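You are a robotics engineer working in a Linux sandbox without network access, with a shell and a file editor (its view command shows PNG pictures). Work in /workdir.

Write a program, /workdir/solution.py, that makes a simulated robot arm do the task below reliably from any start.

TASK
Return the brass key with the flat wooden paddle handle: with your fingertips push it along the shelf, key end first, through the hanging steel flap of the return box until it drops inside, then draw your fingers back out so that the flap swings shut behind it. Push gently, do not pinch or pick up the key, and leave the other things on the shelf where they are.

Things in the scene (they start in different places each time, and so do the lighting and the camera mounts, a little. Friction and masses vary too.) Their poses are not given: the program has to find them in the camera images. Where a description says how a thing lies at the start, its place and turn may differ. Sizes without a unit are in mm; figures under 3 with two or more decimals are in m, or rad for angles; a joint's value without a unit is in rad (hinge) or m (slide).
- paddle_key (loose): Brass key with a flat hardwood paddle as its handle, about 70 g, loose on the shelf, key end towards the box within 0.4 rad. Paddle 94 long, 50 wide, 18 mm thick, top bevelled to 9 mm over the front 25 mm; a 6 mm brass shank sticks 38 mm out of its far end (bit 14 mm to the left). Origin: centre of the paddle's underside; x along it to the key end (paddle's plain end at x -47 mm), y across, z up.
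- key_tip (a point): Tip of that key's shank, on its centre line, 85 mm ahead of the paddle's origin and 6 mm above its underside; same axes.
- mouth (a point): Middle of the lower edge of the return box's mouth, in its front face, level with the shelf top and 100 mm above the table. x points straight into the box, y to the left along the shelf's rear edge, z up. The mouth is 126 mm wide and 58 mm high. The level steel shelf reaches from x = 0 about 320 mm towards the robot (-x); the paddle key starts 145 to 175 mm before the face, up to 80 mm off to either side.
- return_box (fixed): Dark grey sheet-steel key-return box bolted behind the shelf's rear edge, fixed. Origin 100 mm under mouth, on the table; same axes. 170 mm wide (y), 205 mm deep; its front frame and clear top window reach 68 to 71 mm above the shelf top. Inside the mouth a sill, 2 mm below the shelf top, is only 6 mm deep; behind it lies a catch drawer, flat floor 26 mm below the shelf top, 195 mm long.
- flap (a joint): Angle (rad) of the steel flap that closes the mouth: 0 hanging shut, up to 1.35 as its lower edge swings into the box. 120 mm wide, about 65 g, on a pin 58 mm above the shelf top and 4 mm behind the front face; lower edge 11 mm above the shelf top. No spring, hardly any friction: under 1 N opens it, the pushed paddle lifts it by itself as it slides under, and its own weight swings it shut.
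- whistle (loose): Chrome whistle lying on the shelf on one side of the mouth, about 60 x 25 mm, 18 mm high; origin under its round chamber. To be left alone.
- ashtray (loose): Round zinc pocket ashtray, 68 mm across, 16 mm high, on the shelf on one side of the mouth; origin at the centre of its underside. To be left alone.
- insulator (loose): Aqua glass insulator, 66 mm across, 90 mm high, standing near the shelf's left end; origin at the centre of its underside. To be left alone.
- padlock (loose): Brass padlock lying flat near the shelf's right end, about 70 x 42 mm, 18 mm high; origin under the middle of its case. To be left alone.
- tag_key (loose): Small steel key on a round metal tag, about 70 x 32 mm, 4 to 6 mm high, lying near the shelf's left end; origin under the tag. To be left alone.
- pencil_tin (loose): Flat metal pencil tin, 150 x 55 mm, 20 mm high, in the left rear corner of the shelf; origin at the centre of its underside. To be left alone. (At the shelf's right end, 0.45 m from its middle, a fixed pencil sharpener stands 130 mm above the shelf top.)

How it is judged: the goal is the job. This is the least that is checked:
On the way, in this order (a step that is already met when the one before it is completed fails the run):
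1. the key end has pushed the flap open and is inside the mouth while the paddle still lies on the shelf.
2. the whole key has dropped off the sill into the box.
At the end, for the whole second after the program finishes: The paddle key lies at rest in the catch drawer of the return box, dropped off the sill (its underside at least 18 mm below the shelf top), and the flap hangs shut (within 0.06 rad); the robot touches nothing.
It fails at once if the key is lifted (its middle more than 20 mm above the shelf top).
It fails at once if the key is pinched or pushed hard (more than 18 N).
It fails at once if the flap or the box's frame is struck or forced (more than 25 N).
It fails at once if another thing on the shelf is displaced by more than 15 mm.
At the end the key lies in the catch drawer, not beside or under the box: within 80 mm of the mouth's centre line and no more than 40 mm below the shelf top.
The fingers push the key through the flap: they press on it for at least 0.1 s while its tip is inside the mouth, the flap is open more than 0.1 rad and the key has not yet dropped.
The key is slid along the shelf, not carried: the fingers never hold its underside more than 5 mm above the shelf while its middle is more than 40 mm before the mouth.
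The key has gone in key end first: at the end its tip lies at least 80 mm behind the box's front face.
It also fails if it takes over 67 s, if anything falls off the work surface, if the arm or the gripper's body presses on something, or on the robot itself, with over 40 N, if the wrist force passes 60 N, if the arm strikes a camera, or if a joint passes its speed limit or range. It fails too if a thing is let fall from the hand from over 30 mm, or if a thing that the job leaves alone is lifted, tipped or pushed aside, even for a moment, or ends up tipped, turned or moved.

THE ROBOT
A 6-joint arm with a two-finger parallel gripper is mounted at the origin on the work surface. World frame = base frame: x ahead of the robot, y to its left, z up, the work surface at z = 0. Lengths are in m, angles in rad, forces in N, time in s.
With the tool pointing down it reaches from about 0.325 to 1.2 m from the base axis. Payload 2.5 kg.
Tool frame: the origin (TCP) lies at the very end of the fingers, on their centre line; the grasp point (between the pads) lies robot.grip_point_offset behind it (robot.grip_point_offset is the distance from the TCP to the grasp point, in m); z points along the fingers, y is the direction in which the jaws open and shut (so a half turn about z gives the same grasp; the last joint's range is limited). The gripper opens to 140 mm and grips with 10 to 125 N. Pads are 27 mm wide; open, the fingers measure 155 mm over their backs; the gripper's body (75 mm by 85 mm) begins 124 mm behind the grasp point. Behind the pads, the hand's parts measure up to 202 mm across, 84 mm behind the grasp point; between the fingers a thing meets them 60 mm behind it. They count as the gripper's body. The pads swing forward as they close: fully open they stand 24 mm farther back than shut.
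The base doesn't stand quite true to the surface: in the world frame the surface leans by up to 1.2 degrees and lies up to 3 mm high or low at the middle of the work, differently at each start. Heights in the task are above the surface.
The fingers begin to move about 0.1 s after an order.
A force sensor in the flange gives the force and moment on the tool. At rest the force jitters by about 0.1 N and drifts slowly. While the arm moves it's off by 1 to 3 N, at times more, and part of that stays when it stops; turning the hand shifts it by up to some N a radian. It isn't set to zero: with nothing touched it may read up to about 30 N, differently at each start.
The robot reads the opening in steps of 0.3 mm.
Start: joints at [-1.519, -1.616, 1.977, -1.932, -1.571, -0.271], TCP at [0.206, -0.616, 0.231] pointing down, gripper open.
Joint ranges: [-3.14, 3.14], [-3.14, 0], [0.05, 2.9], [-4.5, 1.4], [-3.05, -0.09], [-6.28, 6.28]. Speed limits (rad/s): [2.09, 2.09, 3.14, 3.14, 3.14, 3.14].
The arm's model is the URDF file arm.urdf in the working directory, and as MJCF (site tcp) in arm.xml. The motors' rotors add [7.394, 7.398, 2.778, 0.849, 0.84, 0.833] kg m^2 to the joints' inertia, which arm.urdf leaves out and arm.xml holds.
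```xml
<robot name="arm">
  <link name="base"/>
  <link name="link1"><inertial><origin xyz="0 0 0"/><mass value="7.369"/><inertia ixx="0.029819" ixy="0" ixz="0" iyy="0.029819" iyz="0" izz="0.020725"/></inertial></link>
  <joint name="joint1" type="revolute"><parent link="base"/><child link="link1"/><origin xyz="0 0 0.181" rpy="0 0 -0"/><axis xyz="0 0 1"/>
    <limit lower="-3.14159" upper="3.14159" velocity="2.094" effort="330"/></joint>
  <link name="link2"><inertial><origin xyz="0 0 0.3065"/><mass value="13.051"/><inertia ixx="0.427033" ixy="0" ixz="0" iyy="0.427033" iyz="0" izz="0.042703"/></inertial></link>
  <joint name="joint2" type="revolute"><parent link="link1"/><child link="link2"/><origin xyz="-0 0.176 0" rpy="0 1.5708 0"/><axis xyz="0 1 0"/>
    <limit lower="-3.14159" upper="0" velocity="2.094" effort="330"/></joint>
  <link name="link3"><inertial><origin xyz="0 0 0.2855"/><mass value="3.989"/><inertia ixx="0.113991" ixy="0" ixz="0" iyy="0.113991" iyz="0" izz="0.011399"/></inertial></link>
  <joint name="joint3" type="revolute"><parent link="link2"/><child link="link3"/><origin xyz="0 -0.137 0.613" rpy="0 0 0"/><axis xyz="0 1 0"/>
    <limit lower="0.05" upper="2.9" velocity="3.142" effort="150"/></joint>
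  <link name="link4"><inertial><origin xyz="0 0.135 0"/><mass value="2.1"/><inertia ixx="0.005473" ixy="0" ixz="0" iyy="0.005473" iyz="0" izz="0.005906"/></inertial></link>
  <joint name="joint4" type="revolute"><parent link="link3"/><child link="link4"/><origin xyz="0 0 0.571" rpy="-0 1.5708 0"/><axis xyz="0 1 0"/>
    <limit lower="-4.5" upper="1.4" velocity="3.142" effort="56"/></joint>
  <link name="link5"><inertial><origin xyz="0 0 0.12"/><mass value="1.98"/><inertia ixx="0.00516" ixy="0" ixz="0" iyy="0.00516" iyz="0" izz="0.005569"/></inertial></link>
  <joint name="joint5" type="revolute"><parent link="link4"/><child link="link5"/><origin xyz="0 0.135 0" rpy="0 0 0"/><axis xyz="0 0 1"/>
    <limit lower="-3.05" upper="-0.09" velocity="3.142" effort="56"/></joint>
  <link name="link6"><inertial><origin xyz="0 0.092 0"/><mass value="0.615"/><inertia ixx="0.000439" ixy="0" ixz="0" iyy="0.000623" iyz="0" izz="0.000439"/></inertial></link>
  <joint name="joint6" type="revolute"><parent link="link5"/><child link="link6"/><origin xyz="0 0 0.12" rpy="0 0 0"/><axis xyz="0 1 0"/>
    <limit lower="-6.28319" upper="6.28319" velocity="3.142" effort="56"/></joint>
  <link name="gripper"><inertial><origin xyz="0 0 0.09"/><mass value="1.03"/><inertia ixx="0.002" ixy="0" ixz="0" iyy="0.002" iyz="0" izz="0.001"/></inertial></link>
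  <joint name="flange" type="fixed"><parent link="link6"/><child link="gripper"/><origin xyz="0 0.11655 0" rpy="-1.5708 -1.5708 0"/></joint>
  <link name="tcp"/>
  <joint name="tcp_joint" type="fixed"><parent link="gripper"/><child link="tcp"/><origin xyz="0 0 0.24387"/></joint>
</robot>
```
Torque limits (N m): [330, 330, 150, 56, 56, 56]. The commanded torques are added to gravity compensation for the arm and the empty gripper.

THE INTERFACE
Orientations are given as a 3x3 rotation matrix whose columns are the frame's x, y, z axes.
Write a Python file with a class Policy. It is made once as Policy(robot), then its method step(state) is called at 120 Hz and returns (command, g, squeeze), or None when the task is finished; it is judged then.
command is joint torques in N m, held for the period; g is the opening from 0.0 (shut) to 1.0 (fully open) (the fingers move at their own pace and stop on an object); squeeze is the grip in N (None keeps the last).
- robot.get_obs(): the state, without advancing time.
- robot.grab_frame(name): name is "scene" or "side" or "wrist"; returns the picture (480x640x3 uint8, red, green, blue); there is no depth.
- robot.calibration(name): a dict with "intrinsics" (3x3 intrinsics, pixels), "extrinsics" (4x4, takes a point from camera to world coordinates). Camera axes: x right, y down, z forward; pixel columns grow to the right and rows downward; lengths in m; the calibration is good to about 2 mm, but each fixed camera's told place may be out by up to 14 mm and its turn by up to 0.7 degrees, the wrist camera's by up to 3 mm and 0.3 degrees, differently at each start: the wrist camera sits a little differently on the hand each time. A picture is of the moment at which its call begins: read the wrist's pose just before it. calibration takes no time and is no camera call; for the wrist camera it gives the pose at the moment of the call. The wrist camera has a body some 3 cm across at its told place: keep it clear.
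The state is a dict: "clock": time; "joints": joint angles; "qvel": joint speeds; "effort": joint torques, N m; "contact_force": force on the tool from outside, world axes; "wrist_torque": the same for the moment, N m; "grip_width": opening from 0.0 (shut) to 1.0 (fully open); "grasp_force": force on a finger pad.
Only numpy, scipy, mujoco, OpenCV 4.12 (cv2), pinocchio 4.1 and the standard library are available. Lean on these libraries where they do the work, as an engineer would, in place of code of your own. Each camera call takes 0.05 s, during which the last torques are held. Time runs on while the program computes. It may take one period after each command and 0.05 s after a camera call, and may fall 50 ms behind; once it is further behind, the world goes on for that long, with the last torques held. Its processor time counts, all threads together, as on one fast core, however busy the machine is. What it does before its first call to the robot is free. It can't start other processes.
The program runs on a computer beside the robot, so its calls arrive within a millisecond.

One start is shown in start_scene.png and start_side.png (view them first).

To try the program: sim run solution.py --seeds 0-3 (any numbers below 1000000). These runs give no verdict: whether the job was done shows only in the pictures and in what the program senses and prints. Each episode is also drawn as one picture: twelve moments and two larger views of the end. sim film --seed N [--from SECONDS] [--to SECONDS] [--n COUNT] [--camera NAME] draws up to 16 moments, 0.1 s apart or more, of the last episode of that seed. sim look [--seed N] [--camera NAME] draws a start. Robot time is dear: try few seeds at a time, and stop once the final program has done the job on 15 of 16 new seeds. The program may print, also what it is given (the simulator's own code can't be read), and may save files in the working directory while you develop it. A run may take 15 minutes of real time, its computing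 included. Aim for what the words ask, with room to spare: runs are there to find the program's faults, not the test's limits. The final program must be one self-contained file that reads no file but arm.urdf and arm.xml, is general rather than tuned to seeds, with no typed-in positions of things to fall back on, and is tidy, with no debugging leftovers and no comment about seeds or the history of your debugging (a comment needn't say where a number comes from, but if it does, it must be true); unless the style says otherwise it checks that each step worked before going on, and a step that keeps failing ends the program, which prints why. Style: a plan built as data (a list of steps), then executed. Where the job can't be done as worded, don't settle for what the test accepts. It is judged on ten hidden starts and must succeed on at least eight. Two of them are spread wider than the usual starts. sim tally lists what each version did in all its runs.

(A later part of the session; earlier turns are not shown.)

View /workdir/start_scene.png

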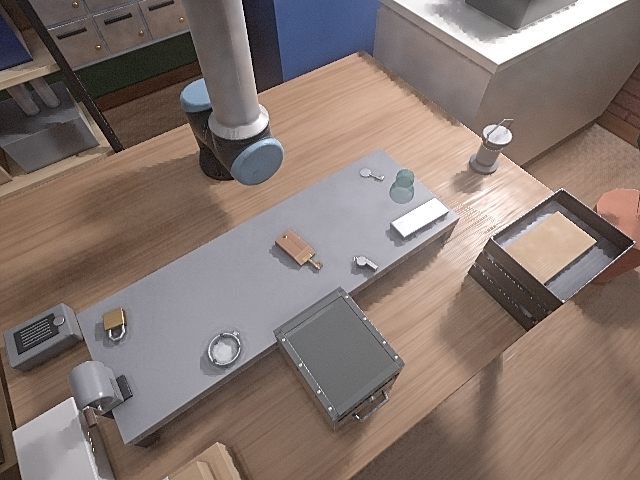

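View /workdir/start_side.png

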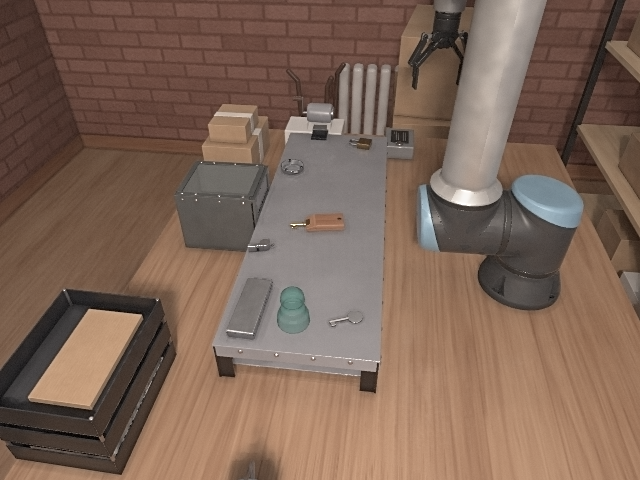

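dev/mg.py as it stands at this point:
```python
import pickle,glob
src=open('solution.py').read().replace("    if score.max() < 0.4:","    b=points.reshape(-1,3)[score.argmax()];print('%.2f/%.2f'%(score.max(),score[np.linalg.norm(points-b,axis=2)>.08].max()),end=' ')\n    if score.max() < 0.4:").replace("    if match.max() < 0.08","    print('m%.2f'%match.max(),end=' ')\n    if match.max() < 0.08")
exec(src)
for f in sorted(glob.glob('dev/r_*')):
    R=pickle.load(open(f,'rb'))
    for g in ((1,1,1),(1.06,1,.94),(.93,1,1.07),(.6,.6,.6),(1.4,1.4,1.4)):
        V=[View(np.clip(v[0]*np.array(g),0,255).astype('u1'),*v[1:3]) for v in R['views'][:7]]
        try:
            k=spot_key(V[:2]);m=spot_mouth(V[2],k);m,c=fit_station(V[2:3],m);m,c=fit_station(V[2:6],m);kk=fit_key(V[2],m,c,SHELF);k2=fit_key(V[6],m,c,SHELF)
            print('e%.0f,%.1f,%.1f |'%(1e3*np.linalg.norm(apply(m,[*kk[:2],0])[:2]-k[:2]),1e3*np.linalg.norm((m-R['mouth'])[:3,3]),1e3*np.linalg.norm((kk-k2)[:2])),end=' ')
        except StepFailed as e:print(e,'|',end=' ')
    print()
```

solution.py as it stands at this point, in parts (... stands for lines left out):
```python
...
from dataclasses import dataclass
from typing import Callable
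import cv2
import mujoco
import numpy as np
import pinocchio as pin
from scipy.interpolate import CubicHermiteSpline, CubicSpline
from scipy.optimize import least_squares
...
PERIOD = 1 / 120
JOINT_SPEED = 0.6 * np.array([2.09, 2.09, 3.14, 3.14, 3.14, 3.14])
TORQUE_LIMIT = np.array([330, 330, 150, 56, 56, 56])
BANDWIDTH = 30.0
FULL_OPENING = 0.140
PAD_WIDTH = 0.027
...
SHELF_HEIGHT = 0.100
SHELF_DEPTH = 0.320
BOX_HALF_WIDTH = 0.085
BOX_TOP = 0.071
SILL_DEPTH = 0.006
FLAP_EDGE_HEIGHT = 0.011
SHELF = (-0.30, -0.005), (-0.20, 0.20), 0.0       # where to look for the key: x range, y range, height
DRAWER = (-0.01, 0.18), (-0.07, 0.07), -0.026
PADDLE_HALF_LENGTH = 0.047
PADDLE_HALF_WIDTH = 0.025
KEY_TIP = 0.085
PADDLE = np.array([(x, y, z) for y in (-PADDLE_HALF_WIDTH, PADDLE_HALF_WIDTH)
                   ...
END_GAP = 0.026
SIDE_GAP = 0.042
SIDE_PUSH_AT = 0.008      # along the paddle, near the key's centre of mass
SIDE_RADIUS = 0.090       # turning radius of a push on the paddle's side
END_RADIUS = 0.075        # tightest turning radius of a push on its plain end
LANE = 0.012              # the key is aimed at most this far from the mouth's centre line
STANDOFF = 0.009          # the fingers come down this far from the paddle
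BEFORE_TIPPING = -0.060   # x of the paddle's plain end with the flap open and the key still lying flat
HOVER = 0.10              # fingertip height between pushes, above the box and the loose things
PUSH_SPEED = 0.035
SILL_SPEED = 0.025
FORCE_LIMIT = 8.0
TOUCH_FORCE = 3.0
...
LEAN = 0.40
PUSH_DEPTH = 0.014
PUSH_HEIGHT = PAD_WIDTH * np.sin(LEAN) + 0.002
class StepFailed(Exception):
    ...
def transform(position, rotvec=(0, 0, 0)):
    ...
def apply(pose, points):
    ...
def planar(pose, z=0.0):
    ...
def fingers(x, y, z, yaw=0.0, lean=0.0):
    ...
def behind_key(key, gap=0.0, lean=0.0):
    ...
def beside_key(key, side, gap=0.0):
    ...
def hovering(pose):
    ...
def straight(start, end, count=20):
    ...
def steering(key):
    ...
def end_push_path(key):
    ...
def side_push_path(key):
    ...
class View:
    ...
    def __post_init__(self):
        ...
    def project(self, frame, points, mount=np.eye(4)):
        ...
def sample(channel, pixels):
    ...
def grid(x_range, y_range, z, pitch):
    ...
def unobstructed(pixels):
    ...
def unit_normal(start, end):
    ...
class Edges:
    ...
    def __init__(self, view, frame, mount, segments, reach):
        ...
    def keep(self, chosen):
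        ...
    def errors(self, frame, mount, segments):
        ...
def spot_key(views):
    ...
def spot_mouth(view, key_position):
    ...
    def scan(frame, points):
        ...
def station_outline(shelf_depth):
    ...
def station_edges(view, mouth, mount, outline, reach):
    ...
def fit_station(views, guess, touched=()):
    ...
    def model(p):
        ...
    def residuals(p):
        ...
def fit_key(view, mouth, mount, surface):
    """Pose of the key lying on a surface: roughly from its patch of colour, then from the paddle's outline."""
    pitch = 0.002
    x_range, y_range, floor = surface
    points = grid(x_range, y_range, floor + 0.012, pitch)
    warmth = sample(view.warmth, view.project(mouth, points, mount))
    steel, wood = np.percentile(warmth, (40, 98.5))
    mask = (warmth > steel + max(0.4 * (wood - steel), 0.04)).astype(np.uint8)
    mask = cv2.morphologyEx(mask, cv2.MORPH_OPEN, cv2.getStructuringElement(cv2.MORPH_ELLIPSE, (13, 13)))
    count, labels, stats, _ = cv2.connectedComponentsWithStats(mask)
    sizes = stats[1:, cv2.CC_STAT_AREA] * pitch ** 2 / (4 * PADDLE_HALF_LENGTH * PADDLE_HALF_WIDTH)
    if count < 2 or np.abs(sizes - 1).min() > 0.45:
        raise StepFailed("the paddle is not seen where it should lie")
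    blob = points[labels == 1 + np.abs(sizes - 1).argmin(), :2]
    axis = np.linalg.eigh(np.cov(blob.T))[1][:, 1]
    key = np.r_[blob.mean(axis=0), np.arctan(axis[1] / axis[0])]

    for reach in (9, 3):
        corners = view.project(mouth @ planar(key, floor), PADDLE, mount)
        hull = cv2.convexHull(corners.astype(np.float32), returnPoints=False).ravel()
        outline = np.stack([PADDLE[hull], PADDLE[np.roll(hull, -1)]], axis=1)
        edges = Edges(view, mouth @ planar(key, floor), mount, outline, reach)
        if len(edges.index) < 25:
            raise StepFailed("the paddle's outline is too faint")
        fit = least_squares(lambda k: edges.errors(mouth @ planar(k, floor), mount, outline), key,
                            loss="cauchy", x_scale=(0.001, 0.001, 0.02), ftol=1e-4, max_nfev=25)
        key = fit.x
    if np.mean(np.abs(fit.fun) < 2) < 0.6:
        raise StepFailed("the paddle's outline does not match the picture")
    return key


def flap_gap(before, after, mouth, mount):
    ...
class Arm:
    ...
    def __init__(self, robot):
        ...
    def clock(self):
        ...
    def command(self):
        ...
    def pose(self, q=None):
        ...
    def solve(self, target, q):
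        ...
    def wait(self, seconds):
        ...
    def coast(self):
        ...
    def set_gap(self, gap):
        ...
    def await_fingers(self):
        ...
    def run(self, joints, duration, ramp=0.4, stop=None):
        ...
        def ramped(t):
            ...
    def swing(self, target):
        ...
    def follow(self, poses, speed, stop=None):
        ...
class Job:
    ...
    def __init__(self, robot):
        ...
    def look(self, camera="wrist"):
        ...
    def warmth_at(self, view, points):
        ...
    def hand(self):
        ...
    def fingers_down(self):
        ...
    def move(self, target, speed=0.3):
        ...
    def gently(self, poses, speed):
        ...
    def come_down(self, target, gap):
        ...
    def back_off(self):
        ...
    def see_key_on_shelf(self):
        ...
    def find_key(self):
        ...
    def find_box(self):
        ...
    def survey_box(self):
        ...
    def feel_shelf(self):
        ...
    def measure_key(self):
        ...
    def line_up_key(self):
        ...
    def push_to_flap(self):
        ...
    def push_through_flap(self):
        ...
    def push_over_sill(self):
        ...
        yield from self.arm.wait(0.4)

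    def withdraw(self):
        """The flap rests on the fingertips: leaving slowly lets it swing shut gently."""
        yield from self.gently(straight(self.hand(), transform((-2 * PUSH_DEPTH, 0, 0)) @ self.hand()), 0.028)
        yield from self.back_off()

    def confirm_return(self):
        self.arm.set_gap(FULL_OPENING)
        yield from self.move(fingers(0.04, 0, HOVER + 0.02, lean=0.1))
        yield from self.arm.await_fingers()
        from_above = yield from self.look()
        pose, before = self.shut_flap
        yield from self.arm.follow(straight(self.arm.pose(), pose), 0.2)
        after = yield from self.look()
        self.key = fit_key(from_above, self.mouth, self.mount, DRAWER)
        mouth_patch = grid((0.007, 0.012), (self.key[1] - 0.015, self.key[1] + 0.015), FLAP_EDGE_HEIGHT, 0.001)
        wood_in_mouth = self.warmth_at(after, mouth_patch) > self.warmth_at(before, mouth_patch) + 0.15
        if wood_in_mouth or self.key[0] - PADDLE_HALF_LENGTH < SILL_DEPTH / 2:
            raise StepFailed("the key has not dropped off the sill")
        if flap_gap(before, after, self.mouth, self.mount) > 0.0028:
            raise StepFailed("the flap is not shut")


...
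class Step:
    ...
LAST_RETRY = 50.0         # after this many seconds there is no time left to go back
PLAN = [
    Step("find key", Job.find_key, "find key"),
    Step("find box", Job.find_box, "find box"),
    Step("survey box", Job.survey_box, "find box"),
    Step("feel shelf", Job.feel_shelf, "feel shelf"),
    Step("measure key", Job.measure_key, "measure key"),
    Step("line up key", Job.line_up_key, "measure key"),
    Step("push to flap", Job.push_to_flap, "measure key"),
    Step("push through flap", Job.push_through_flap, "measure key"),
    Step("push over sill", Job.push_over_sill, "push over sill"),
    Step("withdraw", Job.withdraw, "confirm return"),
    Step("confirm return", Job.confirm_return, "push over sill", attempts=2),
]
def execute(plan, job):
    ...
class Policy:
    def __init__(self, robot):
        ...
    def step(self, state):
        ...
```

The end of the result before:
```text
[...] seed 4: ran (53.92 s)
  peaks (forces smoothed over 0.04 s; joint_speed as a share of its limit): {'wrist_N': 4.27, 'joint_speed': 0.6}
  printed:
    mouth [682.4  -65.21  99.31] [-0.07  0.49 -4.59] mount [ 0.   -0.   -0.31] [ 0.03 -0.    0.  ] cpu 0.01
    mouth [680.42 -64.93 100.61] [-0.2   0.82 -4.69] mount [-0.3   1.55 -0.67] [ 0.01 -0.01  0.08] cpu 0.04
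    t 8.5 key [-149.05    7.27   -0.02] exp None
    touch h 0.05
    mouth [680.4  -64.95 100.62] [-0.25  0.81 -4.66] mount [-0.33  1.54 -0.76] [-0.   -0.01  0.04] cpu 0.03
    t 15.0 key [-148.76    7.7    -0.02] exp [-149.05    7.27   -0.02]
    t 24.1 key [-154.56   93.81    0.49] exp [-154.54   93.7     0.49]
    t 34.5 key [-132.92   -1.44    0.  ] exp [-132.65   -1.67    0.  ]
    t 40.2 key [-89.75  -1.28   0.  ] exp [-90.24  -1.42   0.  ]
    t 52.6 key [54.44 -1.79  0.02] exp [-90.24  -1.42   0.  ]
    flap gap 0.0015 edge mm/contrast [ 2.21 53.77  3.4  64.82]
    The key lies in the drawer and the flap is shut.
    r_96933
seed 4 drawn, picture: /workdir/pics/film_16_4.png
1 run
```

```bash
cd /workdir; python3 - <<'E'
s=open('solution.py').read()
def rep(a,b):
    global s
    assert a in s,a
    s=s.replace(a,b)
rep('''    warmth = sample(view.warmth, view.project(mouth, points, mount))
    steel, wood = np.percentile(warmth, (40, 98.5))
    mask = (warmth > steel + max(0.4 * (wood - steel), 0.04)).astype(np.uint8)
''','''    pixels = view.project(mouth, points, mount)
    warmth, seen = sample(view.warmth, pixels), unobstructed(pixels)
    steel, wood = np.percentile(warmth[seen], (40, 98.5))
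    mask = (seen & (warmth > steel + max(0.4 * (wood - steel), 0.04))).astype(np.uint8)
''')
rep('''        yield from self.gently(straight(self.hand(), transform((-2 * PUSH_DEPTH, 0, 0)) @ self.hand()), 0.028)
''','''        outside = transform((-2 * PUSH_DEPTH, 0, 0)) @ self.hand()
        yield from self.gently(straight(self.hand(), outside), SILL_SPEED)
''')
rep('''    def confirm_return(self):
''','''    def confirm_return(self):
        """Look for the key through the top window, and compare the mouth with how it looked when shut."""
''')
open('solution.py','w').write(s)
E
python3 dev/mg.py | grep -c paddle; sed -n '/^class Job/,$p' solution.py; sim run solution.py --seeds 100-107
```

```text
0
class Job:
    """The steps of the plan and what they have found out so far."""

    def __init__(self, robot):
        self.robot = robot
        self.arm = Arm(robot)
        self.rough_key = None     # world position from the fixed cameras
        self.mouth = None         # mouth frame in the world
        self.mount = None         # correction to the wrist camera's told pose
        self.views = []           # wrist views of the shelf and the box
        self.shut_flap = None     # a tool pose facing the flap, and the view of the shut flap from there
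        self.key = None           # latest key pose
        self.path = None          # key poses of the push still to be made

    def look(self, camera="wrist"):
        yield from self.arm.wait(0.2)
        yield from self.arm.coast()
        calibration = self.robot.calibration(camera)
        return View(self.robot.grab_frame(camera), calibration["intrinsics"], calibration["extrinsics"])

    def warmth_at(self, view, points):
        return np.median(sample(view.warmth, view.project(self.mouth, points, self.mount)))

    def hand(self):
        return np.linalg.solve(self.mouth, self.arm.pose())

    def fingers_down(self):
        return self.mouth is not None and self.hand()[2, 3] < BOX_TOP

    def move(self, target, speed=0.3):
        yield from self.arm.follow(straight(self.arm.pose(), self.mouth @ target), speed)

    def gently(self, poses, speed):
        """Follow poses, giving up as soon as the wrist feels more than a light push."""
        yield from self.arm.wait(0.1)
        rest = self.arm.force.copy()
        if not (yield from self.arm.follow([self.mouth @ pose for pose in poses], speed,
                                           lambda: np.linalg.norm(self.arm.force - rest) > FORCE_LIMIT)):
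            raise StepFailed("the fingers met too much resistance")

    def come_down(self, target, gap):
        self.arm.set_gap(gap)
        yield from self.move(hovering(target))
        yield from self.arm.await_fingers()
        yield from self.move(transform((0, 0, 0.03 - target[2, 3])) @ target)
        yield from self.gently(straight(self.hand(), target), PUSH_SPEED)

    def back_off(self):
        """Draw the fingertips back from the key, and out of the mouth if they are in it, then lift them."""
        if not self.fingers_down():
            return
        hand = self.hand()
        facing = np.r_[hand[:2, 0], 0] / np.linalg.norm(hand[:2, 0])
        distance = 0.04 if hand[0, 3] > -0.025 else 0.005
        yield from self.move(transform(-distance * facing) @ hand, 0.06)
        yield from self.move(hovering(self.hand()))

    def see_key_on_shelf(self):
        view = yield from self.look()
        self.key = fit_key(view, self.mouth, self.mount, SHELF)

    def find_key(self):
        views = [(yield from self.look("scene")), (yield from self.look("side"))]
        self.rough_key = spot_key(views)

    def find_box(self):
        height = SHELF_HEIGHT + 0.23
        here = self.arm.pose()
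        yield from self.arm.swing(transform((0, 0, height - here[2, 3])) @ here)
        x, y, _ = self.rough_key
        yield from self.arm.swing(fingers(x + 0.06, y, height, lean=0.23))
        view = yield from self.look()
        self.views = [view]
        self.mouth, self.mount = fit_station(self.views, spot_mouth(view, self.rough_key))

    def survey_box(self):
        """Views with the hand turned both ways tell the camera's mounting error from the box's place."""
        for pose in (fingers(-0.04, -0.02, 0.15, yaw=1.4), fingers(-0.16, 0.02, 0.15, yaw=-1.4),
                     fingers(-0.07, 0, HOVER, lean=0.45)):
            yield from self.arm.swing(self.mouth @ pose)
            self.views.append((yield from self.look()))
        self.shut_flap = self.arm.pose(), self.views[-1]
        self.mouth, self.mount = fit_station(self.views, self.mouth)
        self.key = fit_key(self.views[0], self.mouth, self.mount, SHELF)

    def feel_shelf(self):
        """Touch the bare shelf before the box, away from the key, with the fingers as they will push."""
        tip = apply(planar(self.key), (KEY_TIP, 0, 0))
        y = tip[1] - np.copysign(max(0.06, abs(tip[1])), tip[1])
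        level = PAD_WIDTH * np.sin(LEAN)
        above, below = (fingers(-0.018, y, level + dz, lean=LEAN) for dz in (0.006, -0.007))
        yield from self.come_down(above, END_GAP)
        yield from self.arm.wait(0.2)
        rest = self.arm.force[2]
        missed = yield from self.arm.follow(straight(self.arm.pose(), self.mouth @ below), 0.005,
                                            lambda: self.arm.force[2] - rest > TOUCH_FORCE)
        touched = apply(self.arm.pose(), (-PAD_WIDTH / 2, 0, 0))
        yield from self.move(hovering(above))
        if missed or apply(np.linalg.inv(self.mouth), touched)[2] > 0.005:
            raise StepFailed("the shelf is not felt at the height where it is seen")
        yield from self.arm.wait(0.1)
        yield from self.arm.coast()
        self.mouth, self.mount = fit_station(self.views, self.mouth, [touched])

    def measure_key(self):
        self.arm.set_gap(FULL_OPENING)
        yield from self.move(fingers(self.key[0] - 0.02, self.key[1], HOVER))
        yield from self.arm.await_fingers()
        yield from self.see_key_on_shelf()

    def line_up_key(self):
        """If the key cannot be steered into the mouth from where it lies, first nudge it sideways."""
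        if end_push_path(self.key) is None:
            side, path = side_push_path(self.key)
            lead_in = [beside_key(self.key, side, gap) for gap in np.linspace(STANDOFF, 0, 4, endpoint=False)]
            yield from self.come_down(lead_in[0], SIDE_GAP)
            yield from self.gently(lead_in + [beside_key(key, side) for key in path], PUSH_SPEED)
            self.key = path[-1]
            yield from self.back_off()
            yield from self.measure_key()
        self.path = end_push_path(self.key)
        if self.path is None:
            raise StepFailed("the key is still out of line with the mouth")

    def push_to_flap(self):
        yield from self.come_down(behind_key(self.key, STANDOFF), END_GAP)
        yield from self.gently(straight(self.hand(), behind_key(self.key)), PUSH_SPEED / 2)
        count = np.sum(self.path[:, 0] + KEY_TIP < -0.005)
        if count > 1:
            yield from self.gently([behind_key(key) for key in self.path[:count]], PUSH_SPEED)
            self.path = self.path[count - 1:]
        yield from self.see_key_on_shelf()
        if np.any(np.abs(self.key - self.path[0]) > (0.006, 0.007, 0.12)):
            raise StepFailed("the key slipped on the fingertips")

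    def push_through_flap(self):
        """On the way the hand leans back, so that the fingertips can later reach past the sill."""
        share = np.linspace(0, 1, len(self.path))
        leans = LEAN * share ** 2 * (3 - 2 * share)
        yield from self.gently([behind_key(key, lean=lean) for key, lean in zip(self.path, leans)], PUSH_SPEED)
        self.key = self.path[-1]
        view = yield from self.look()
        patches = (grid((-0.04, -0.01), (y - 0.008, y + 0.008), 0.018, 0.002) for y in (-0.04, 0, 0.04))
        right, paddle, left = (self.warmth_at(view, apply(planar(self.key), patch)) for patch in patches)
        if paddle < max(right, left) + 0.04:
            raise StepFailed("the paddle is no longer square in front of the fingertips")

    def push_over_sill(self):
        y = np.clip(self.key[1], -2 * LANE, 2 * LANE)
        if not self.fingers_down():
            yield from self.come_down(fingers(BEFORE_TIPPING - STANDOFF, y, PUSH_HEIGHT, lean=LEAN), END_GAP)
        yield from self.gently(straight(self.hand(), fingers(PUSH_DEPTH, y, PUSH_HEIGHT, lean=LEAN)), SILL_SPEED)
        yield from self.arm.wait(0.4)

    def withdraw(self):
        """The flap rests on the fingertips: leaving slowly lets it swing shut gently."""
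        outside = transform((-2 * PUSH_DEPTH, 0, 0)) @ self.hand()
        yield from self.gently(straight(self.hand(), outside), SILL_SPEED)
        yield from self.back_off()

    def confirm_return(self):
        """Look for the key through the top window, and compare the mouth with how it looked when shut."""
        self.arm.set_gap(FULL_OPENING)
        yield from self.move(fingers(0.04, 0, HOVER + 0.02, lean=0.1))
        yield from self.arm.await_fingers()
        from_above = yield from self.look()
        pose, before = self.shut_flap
        yield from self.arm.follow(straight(self.arm.pose(), pose), 0.2)
        after = yield from self.look()
        self.key = fit_key(from_above, self.mouth, self.mount, DRAWER)
        mouth_patch = grid((0.007, 0.012), (self.key[1] - 0.015, self.key[1] + 0.015), FLAP_EDGE_HEIGHT, 0.001)
        wood_in_mouth = self.warmth_at(after, mouth_patch) > self.warmth_at(before, mouth_patch) + 0.15
        if wood_in_mouth or self.key[0] - PADDLE_HALF_LENGTH < SILL_DEPTH / 2:
            raise StepFailed("the key has not dropped off the sill")
        if flap_gap(before, after, self.mouth, self.mount) > 0.0028:
            raise StepFailed("the flap is not shut")


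@dataclass(frozen=True)
class Step:
    name: str
    action: Callable
    retry_from: str       # the step to go back to when this one fails
    attempts: int = 3


LAST_RETRY = 50.0         # after this many seconds there is no time left to go back

PLAN = [
    Step("find key", Job.find_key, "find key"),
    Step("find box", Job.find_box, "find box"),
    Step("survey box", Job.survey_box, "find box"),
    Step("feel shelf", Job.feel_shelf, "feel shelf"),
    Step("measure key", Job.measure_key, "measure key"),
    Step("line up key", Job.line_up_key, "measure key"),
    Step("push to flap", Job.push_to_flap, "measure key"),
    Step("push through flap", Job.push_through_flap, "measure key"),
    Step("push over sill", Job.push_over_sill, "push over sill"),
    Step("withdraw", Job.withdraw, "confirm return"),
    Step("confirm return", Job.confirm_return, "push over sill", attempts=2),
]


def execute(plan, job):
    names = [step.name for step in plan]
    failures = dict.fromkeys(names, 0)
    index = 0
    while index < len(plan):
        step = plan[index]
        try:
            yield from step.action(job)
            index += 1
        except StepFailed as reason:
            failures[step.name] += 1
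            print(f"'{step.name}' failed (attempt {failures[step.name]} of {step.attempts}): {reason}")
            yield from job.back_off()
            if failures[step.name] == step.attempts or job.arm.clock() > LAST_RETRY:
                print(f"Stopping at '{step.name}': {reason}")
                return
            index = names.index(step.retry_from)
    print("The key lies in the drawer and the flap is shut.")


class Policy:
    def __init__(self, robot):
        self.job = Job(robot)
        self.progress = execute(PLAN, self.job)

    def step(self, state):
        try:
            next(self.progress)
        except StopIteration:
            return None
        return self.job.arm.command()
seed 100: ran (43.66 s)
  peaks (forces smoothed over 0.04 s; joint_speed as a share of its limit): {'wrist_N': 4.74, 'joint_speed': 0.6}
  printed:
    The key lies in the drawer and the flap is shut.
seed 101: ran (35.75 s)
  peaks (forces smoothed over 0.04 s; joint_speed as a share of its limit): {'wrist_N': 4.21, 'joint_speed': 0.6}
  printed:
    The key lies in the drawer and the flap is shut.
seed 102: ran (43.38 s)
  peaks (forces smoothed over 0.04 s; joint_speed as a share of its limit): {'wrist_N': 4.09, 'joint_speed': 0.6}
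  printed:
    The key lies in the drawer and the flap is shut.
seed 103: ran (35.58 s)
  peaks (forces smoothed over 0.04 s; joint_speed as a share of its limit): {'wrist_N': 4.9, 'joint_speed': 0.6}
  printed:
    The key lies in the drawer and the flap is shut.
seed 104: ran (44.42 s)
  peaks (forces smoothed over 0.04 s; joint_speed as a share of its limit): {'wrist_N': 4.37, 'joint_speed': 0.6}
  printed:
    The key lies in the drawer and the flap is shut.
seed 105: ran (35.23 s)
  peaks (forces smoothed over 0.04 s; joint_speed as a share of its limit): {'wrist_N': 5.07, 'joint_speed': 0.6}
  printed:
    The key lies in the drawer and the flap is shut.
seed 106: ran (44.67 s)
  peaks (forces smoothed over 0.04 s; joint_speed as a share of its limit): {'wrist_N': 4.21, 'joint_speed': 0.6}
  printed:
    The key lies in the drawer and the flap is shut.
seed 107: ran (36.0 s)
  peaks (forces smoothed over 0.04 s; joint_speed as a share of its limit): {'wrist_N': 4.19, 'joint_speed': 0.6}
  printed:
    The key lies in the drawer and the flap is shut.
seed 100 drawn, picture: /workdir/pics/film_24_100.png
seed 101 drawn, picture: /workdir/pics/film_24_101.png
seed 102 drawn, picture: /workdir/pics/film_24_102.png
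seed 103 drawn, picture: /workdir/pics/film_24_103.png
seed 104 drawn, picture: /workdir/pics/film_24_104.png
seed 105 drawn, picture: /workdir/pics/film_24_105.png
seed 106 drawn, picture: /workdir/pics/film_24_106.png
seed 107 drawn, picture: /workdir/pics/film_24_107.png
8 run
```

```bash
cd /workdir; sim run solution.py --seeds 108-115 | grep -v -e drawn -e printed; sim tally; python3 - <<'E'
import cv2,glob,numpy as np
F=[cv2.imread(glob.glob(f'pics/film_*_{s}.png')[0]) for s in range(100,116)]
o=[f[675:975,60:540] for f in F]
cv2.imwrite('/tmp/a.png',np.vstack([np.hstack(o[i:i+4]) for i in range(0,16,4)]))
o=[cv2.resize(cv2.absdiff(f[:225,:300],f[450:675,900:]),None,fx=1.5,fy=1.5) for f in F]
cv2.imwrite('/tmp/b.png',cv2.convertScaleAbs(np.vstack([np.hstack(o[i:i+4]) for i in range(0,16,4)]),alpha=3))
E
```

View /tmp/a.png

View /tmp/b.png

```text
seed 108: ran (35.54 s)
  peaks (forces smoothed over 0.04 s; joint_speed as a share of its limit): {'wrist_N': 4.59, 'joint_speed': 0.6}
    The key lies in the drawer and the flap is shut.
seed 109: ran (45.17 s)
  peaks (forces smoothed over 0.04 s; joint_speed as a share of its limit): {'wrist_N': 4.19, 'joint_speed': 0.6}
    The key lies in the drawer and the flap is shut.
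seed 110: ran (35.9 s)
  peaks (forces smoothed over 0.04 s; joint_speed as a share of its limit): {'wrist_N': 4.88, 'joint_speed': 0.6}
    The key lies in the drawer and the flap is shut.
seed 111: ran (35.77 s)
  peaks (forces smoothed over 0.04 s; joint_speed as a share of its limit): {'wrist_N': 4.88, 'joint_speed': 0.6}
    The key lies in the drawer and the flap is shut.
seed 112: ran (44.29 s)
  peaks (forces smoothed over 0.04 s; joint_speed as a share of its limit): {'wrist_N': 5.23, 'joint_speed': 0.6}
    The key lies in the drawer and the flap is shut.
seed 113: ran (37.09 s)
  peaks (forces smoothed over 0.04 s; joint_speed as a share of its limit): {'wrist_N': 4.56, 'joint_speed': 0.6}
    The key lies in the drawer and the flap is shut.
seed 114: ran (43.91 s)
  peaks (forces smoothed over 0.04 s; joint_speed as a share of its limit): {'wrist_N': 4.18, 'joint_speed': 0.6}
    The key lies in the drawer and the flap is shut.
seed 115: ran (36.04 s)
  peaks (forces smoothed over 0.04 s; joint_speed as a share of its limit): {'wrist_N': 4.45, 'joint_speed': 0.6}
    The key lies in the drawer and the flap is shut.
8 run
version 1, dev/p0.py: 1 runs, on seeds 0; peak wrist force 0 N, highest fall 0 mm, largest shift of a thing to be left alone 0 mm
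version 2, dev/p1.py: 3 runs, on seeds 0-2; peak wrist force 2 N, highest fall 0 mm, largest shift of a thing to be left alone 0 mm
version 3, dev/t.py: 1 runs, on seeds 0; peak wrist force 4 N, highest fall 0 mm, largest shift of a thing to be left alone 0 mm
version 4, dev/t.py: 1 runs, on seeds 0; peak wrist force 4 N, highest fall 4 mm, largest shift of a thing to be left alone 0 mm
version 5, dev/t.py: 4 runs, on seeds 1-4; peak wrist force 4 N, highest fall 6 mm, largest shift of a thing to be left alone 0 mm
version 6, dev/short.py: 1 runs, on seeds 4; peak wrist force 4 N, highest fall 3 mm, largest shift of a thing to be left alone 0 mm
version 7, dev/t.py: 4 runs, on seeds 5-8; peak wrist force 5 N, highest fall 8 mm, largest shift of a thing to be left alone 0 mm
version 8, dev/ext.py: 1 runs, on seeds 4; peak wrist force 4 N, highest fall 6 mm, largest shift of a thing to be left alone 0 mm
version 9, solution.py as it stands: 16 runs, on seeds 100-115; peak wrist force 5 N, highest fall 7 mm, largest shift of a thing to be left alone 0 mm
```

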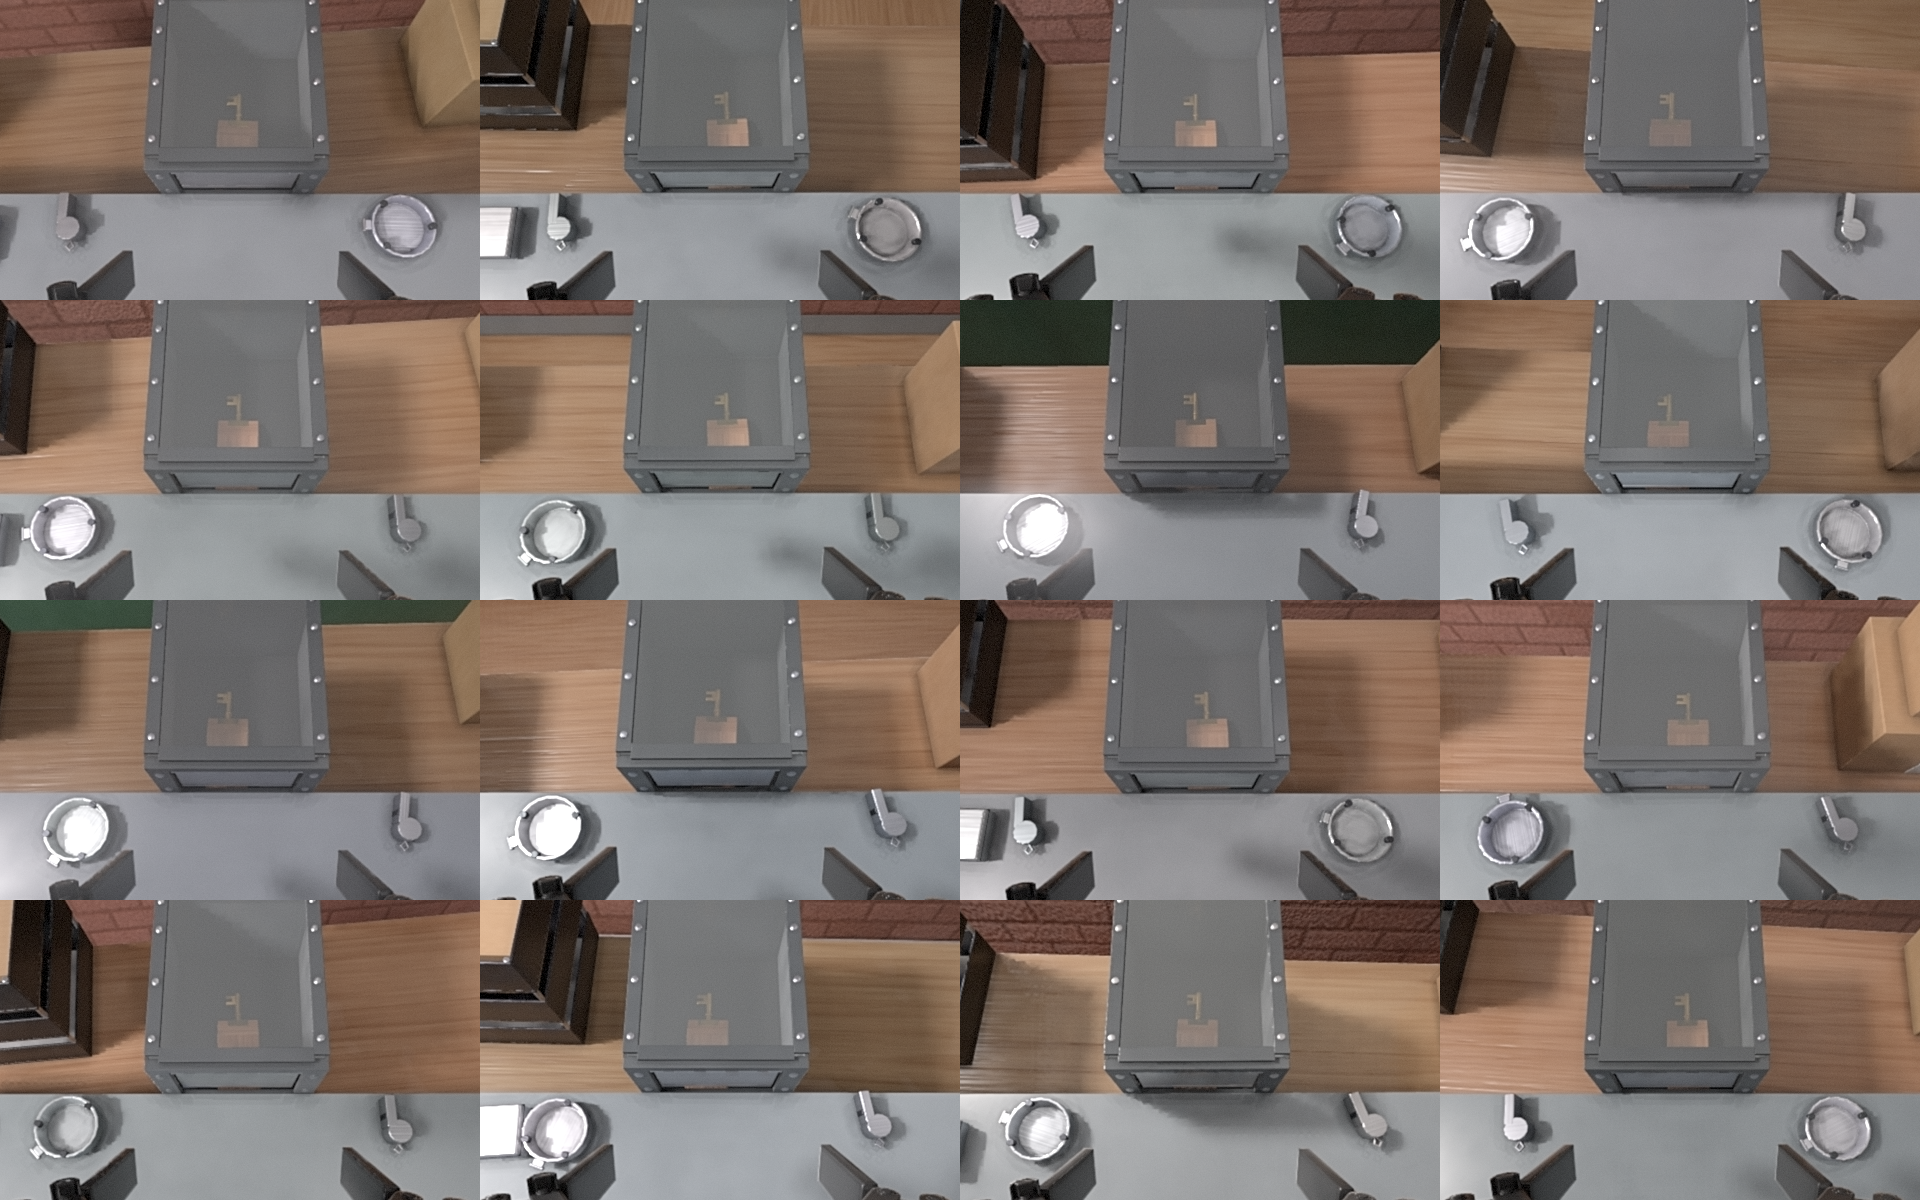

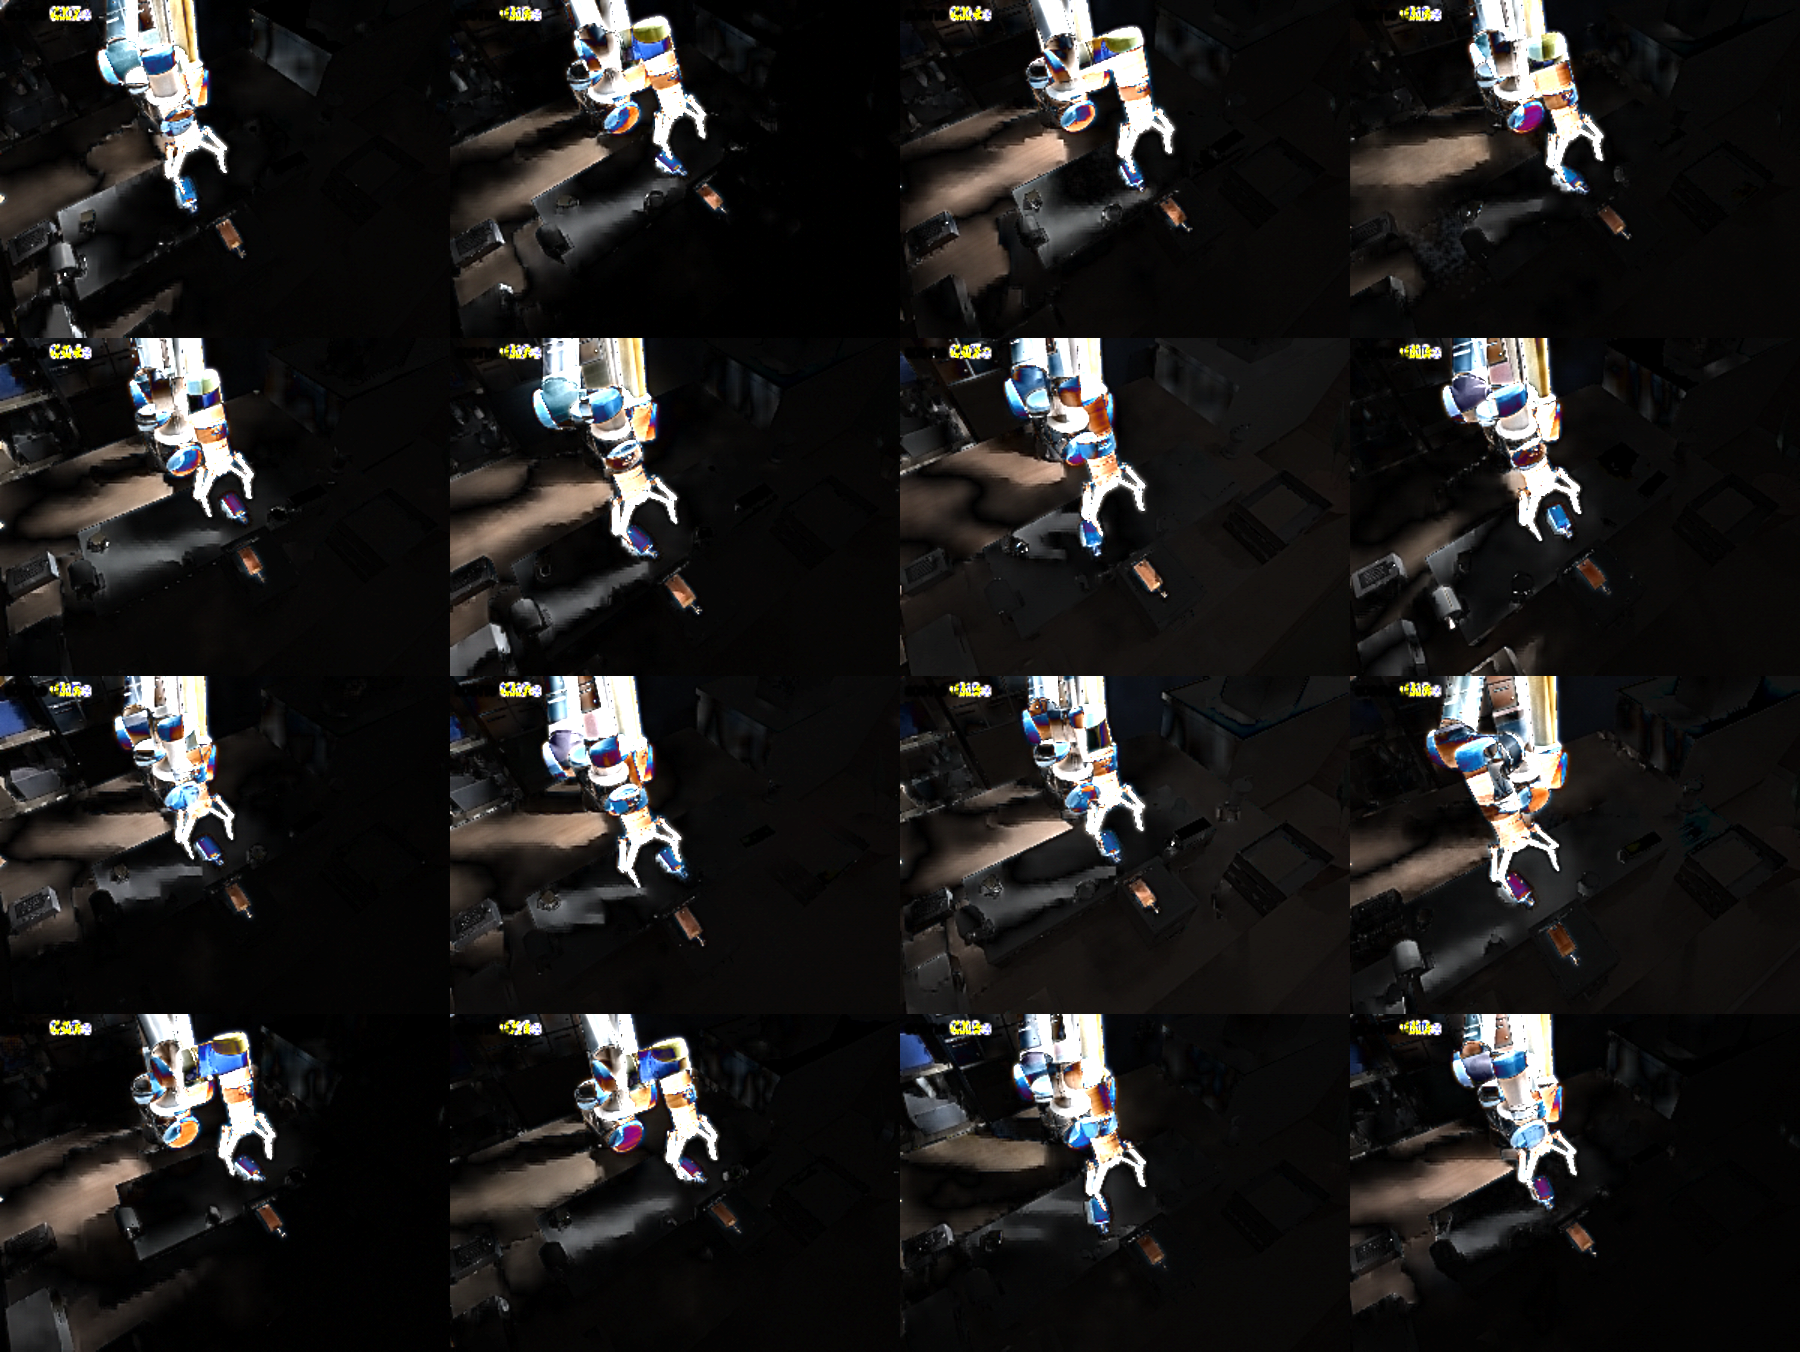

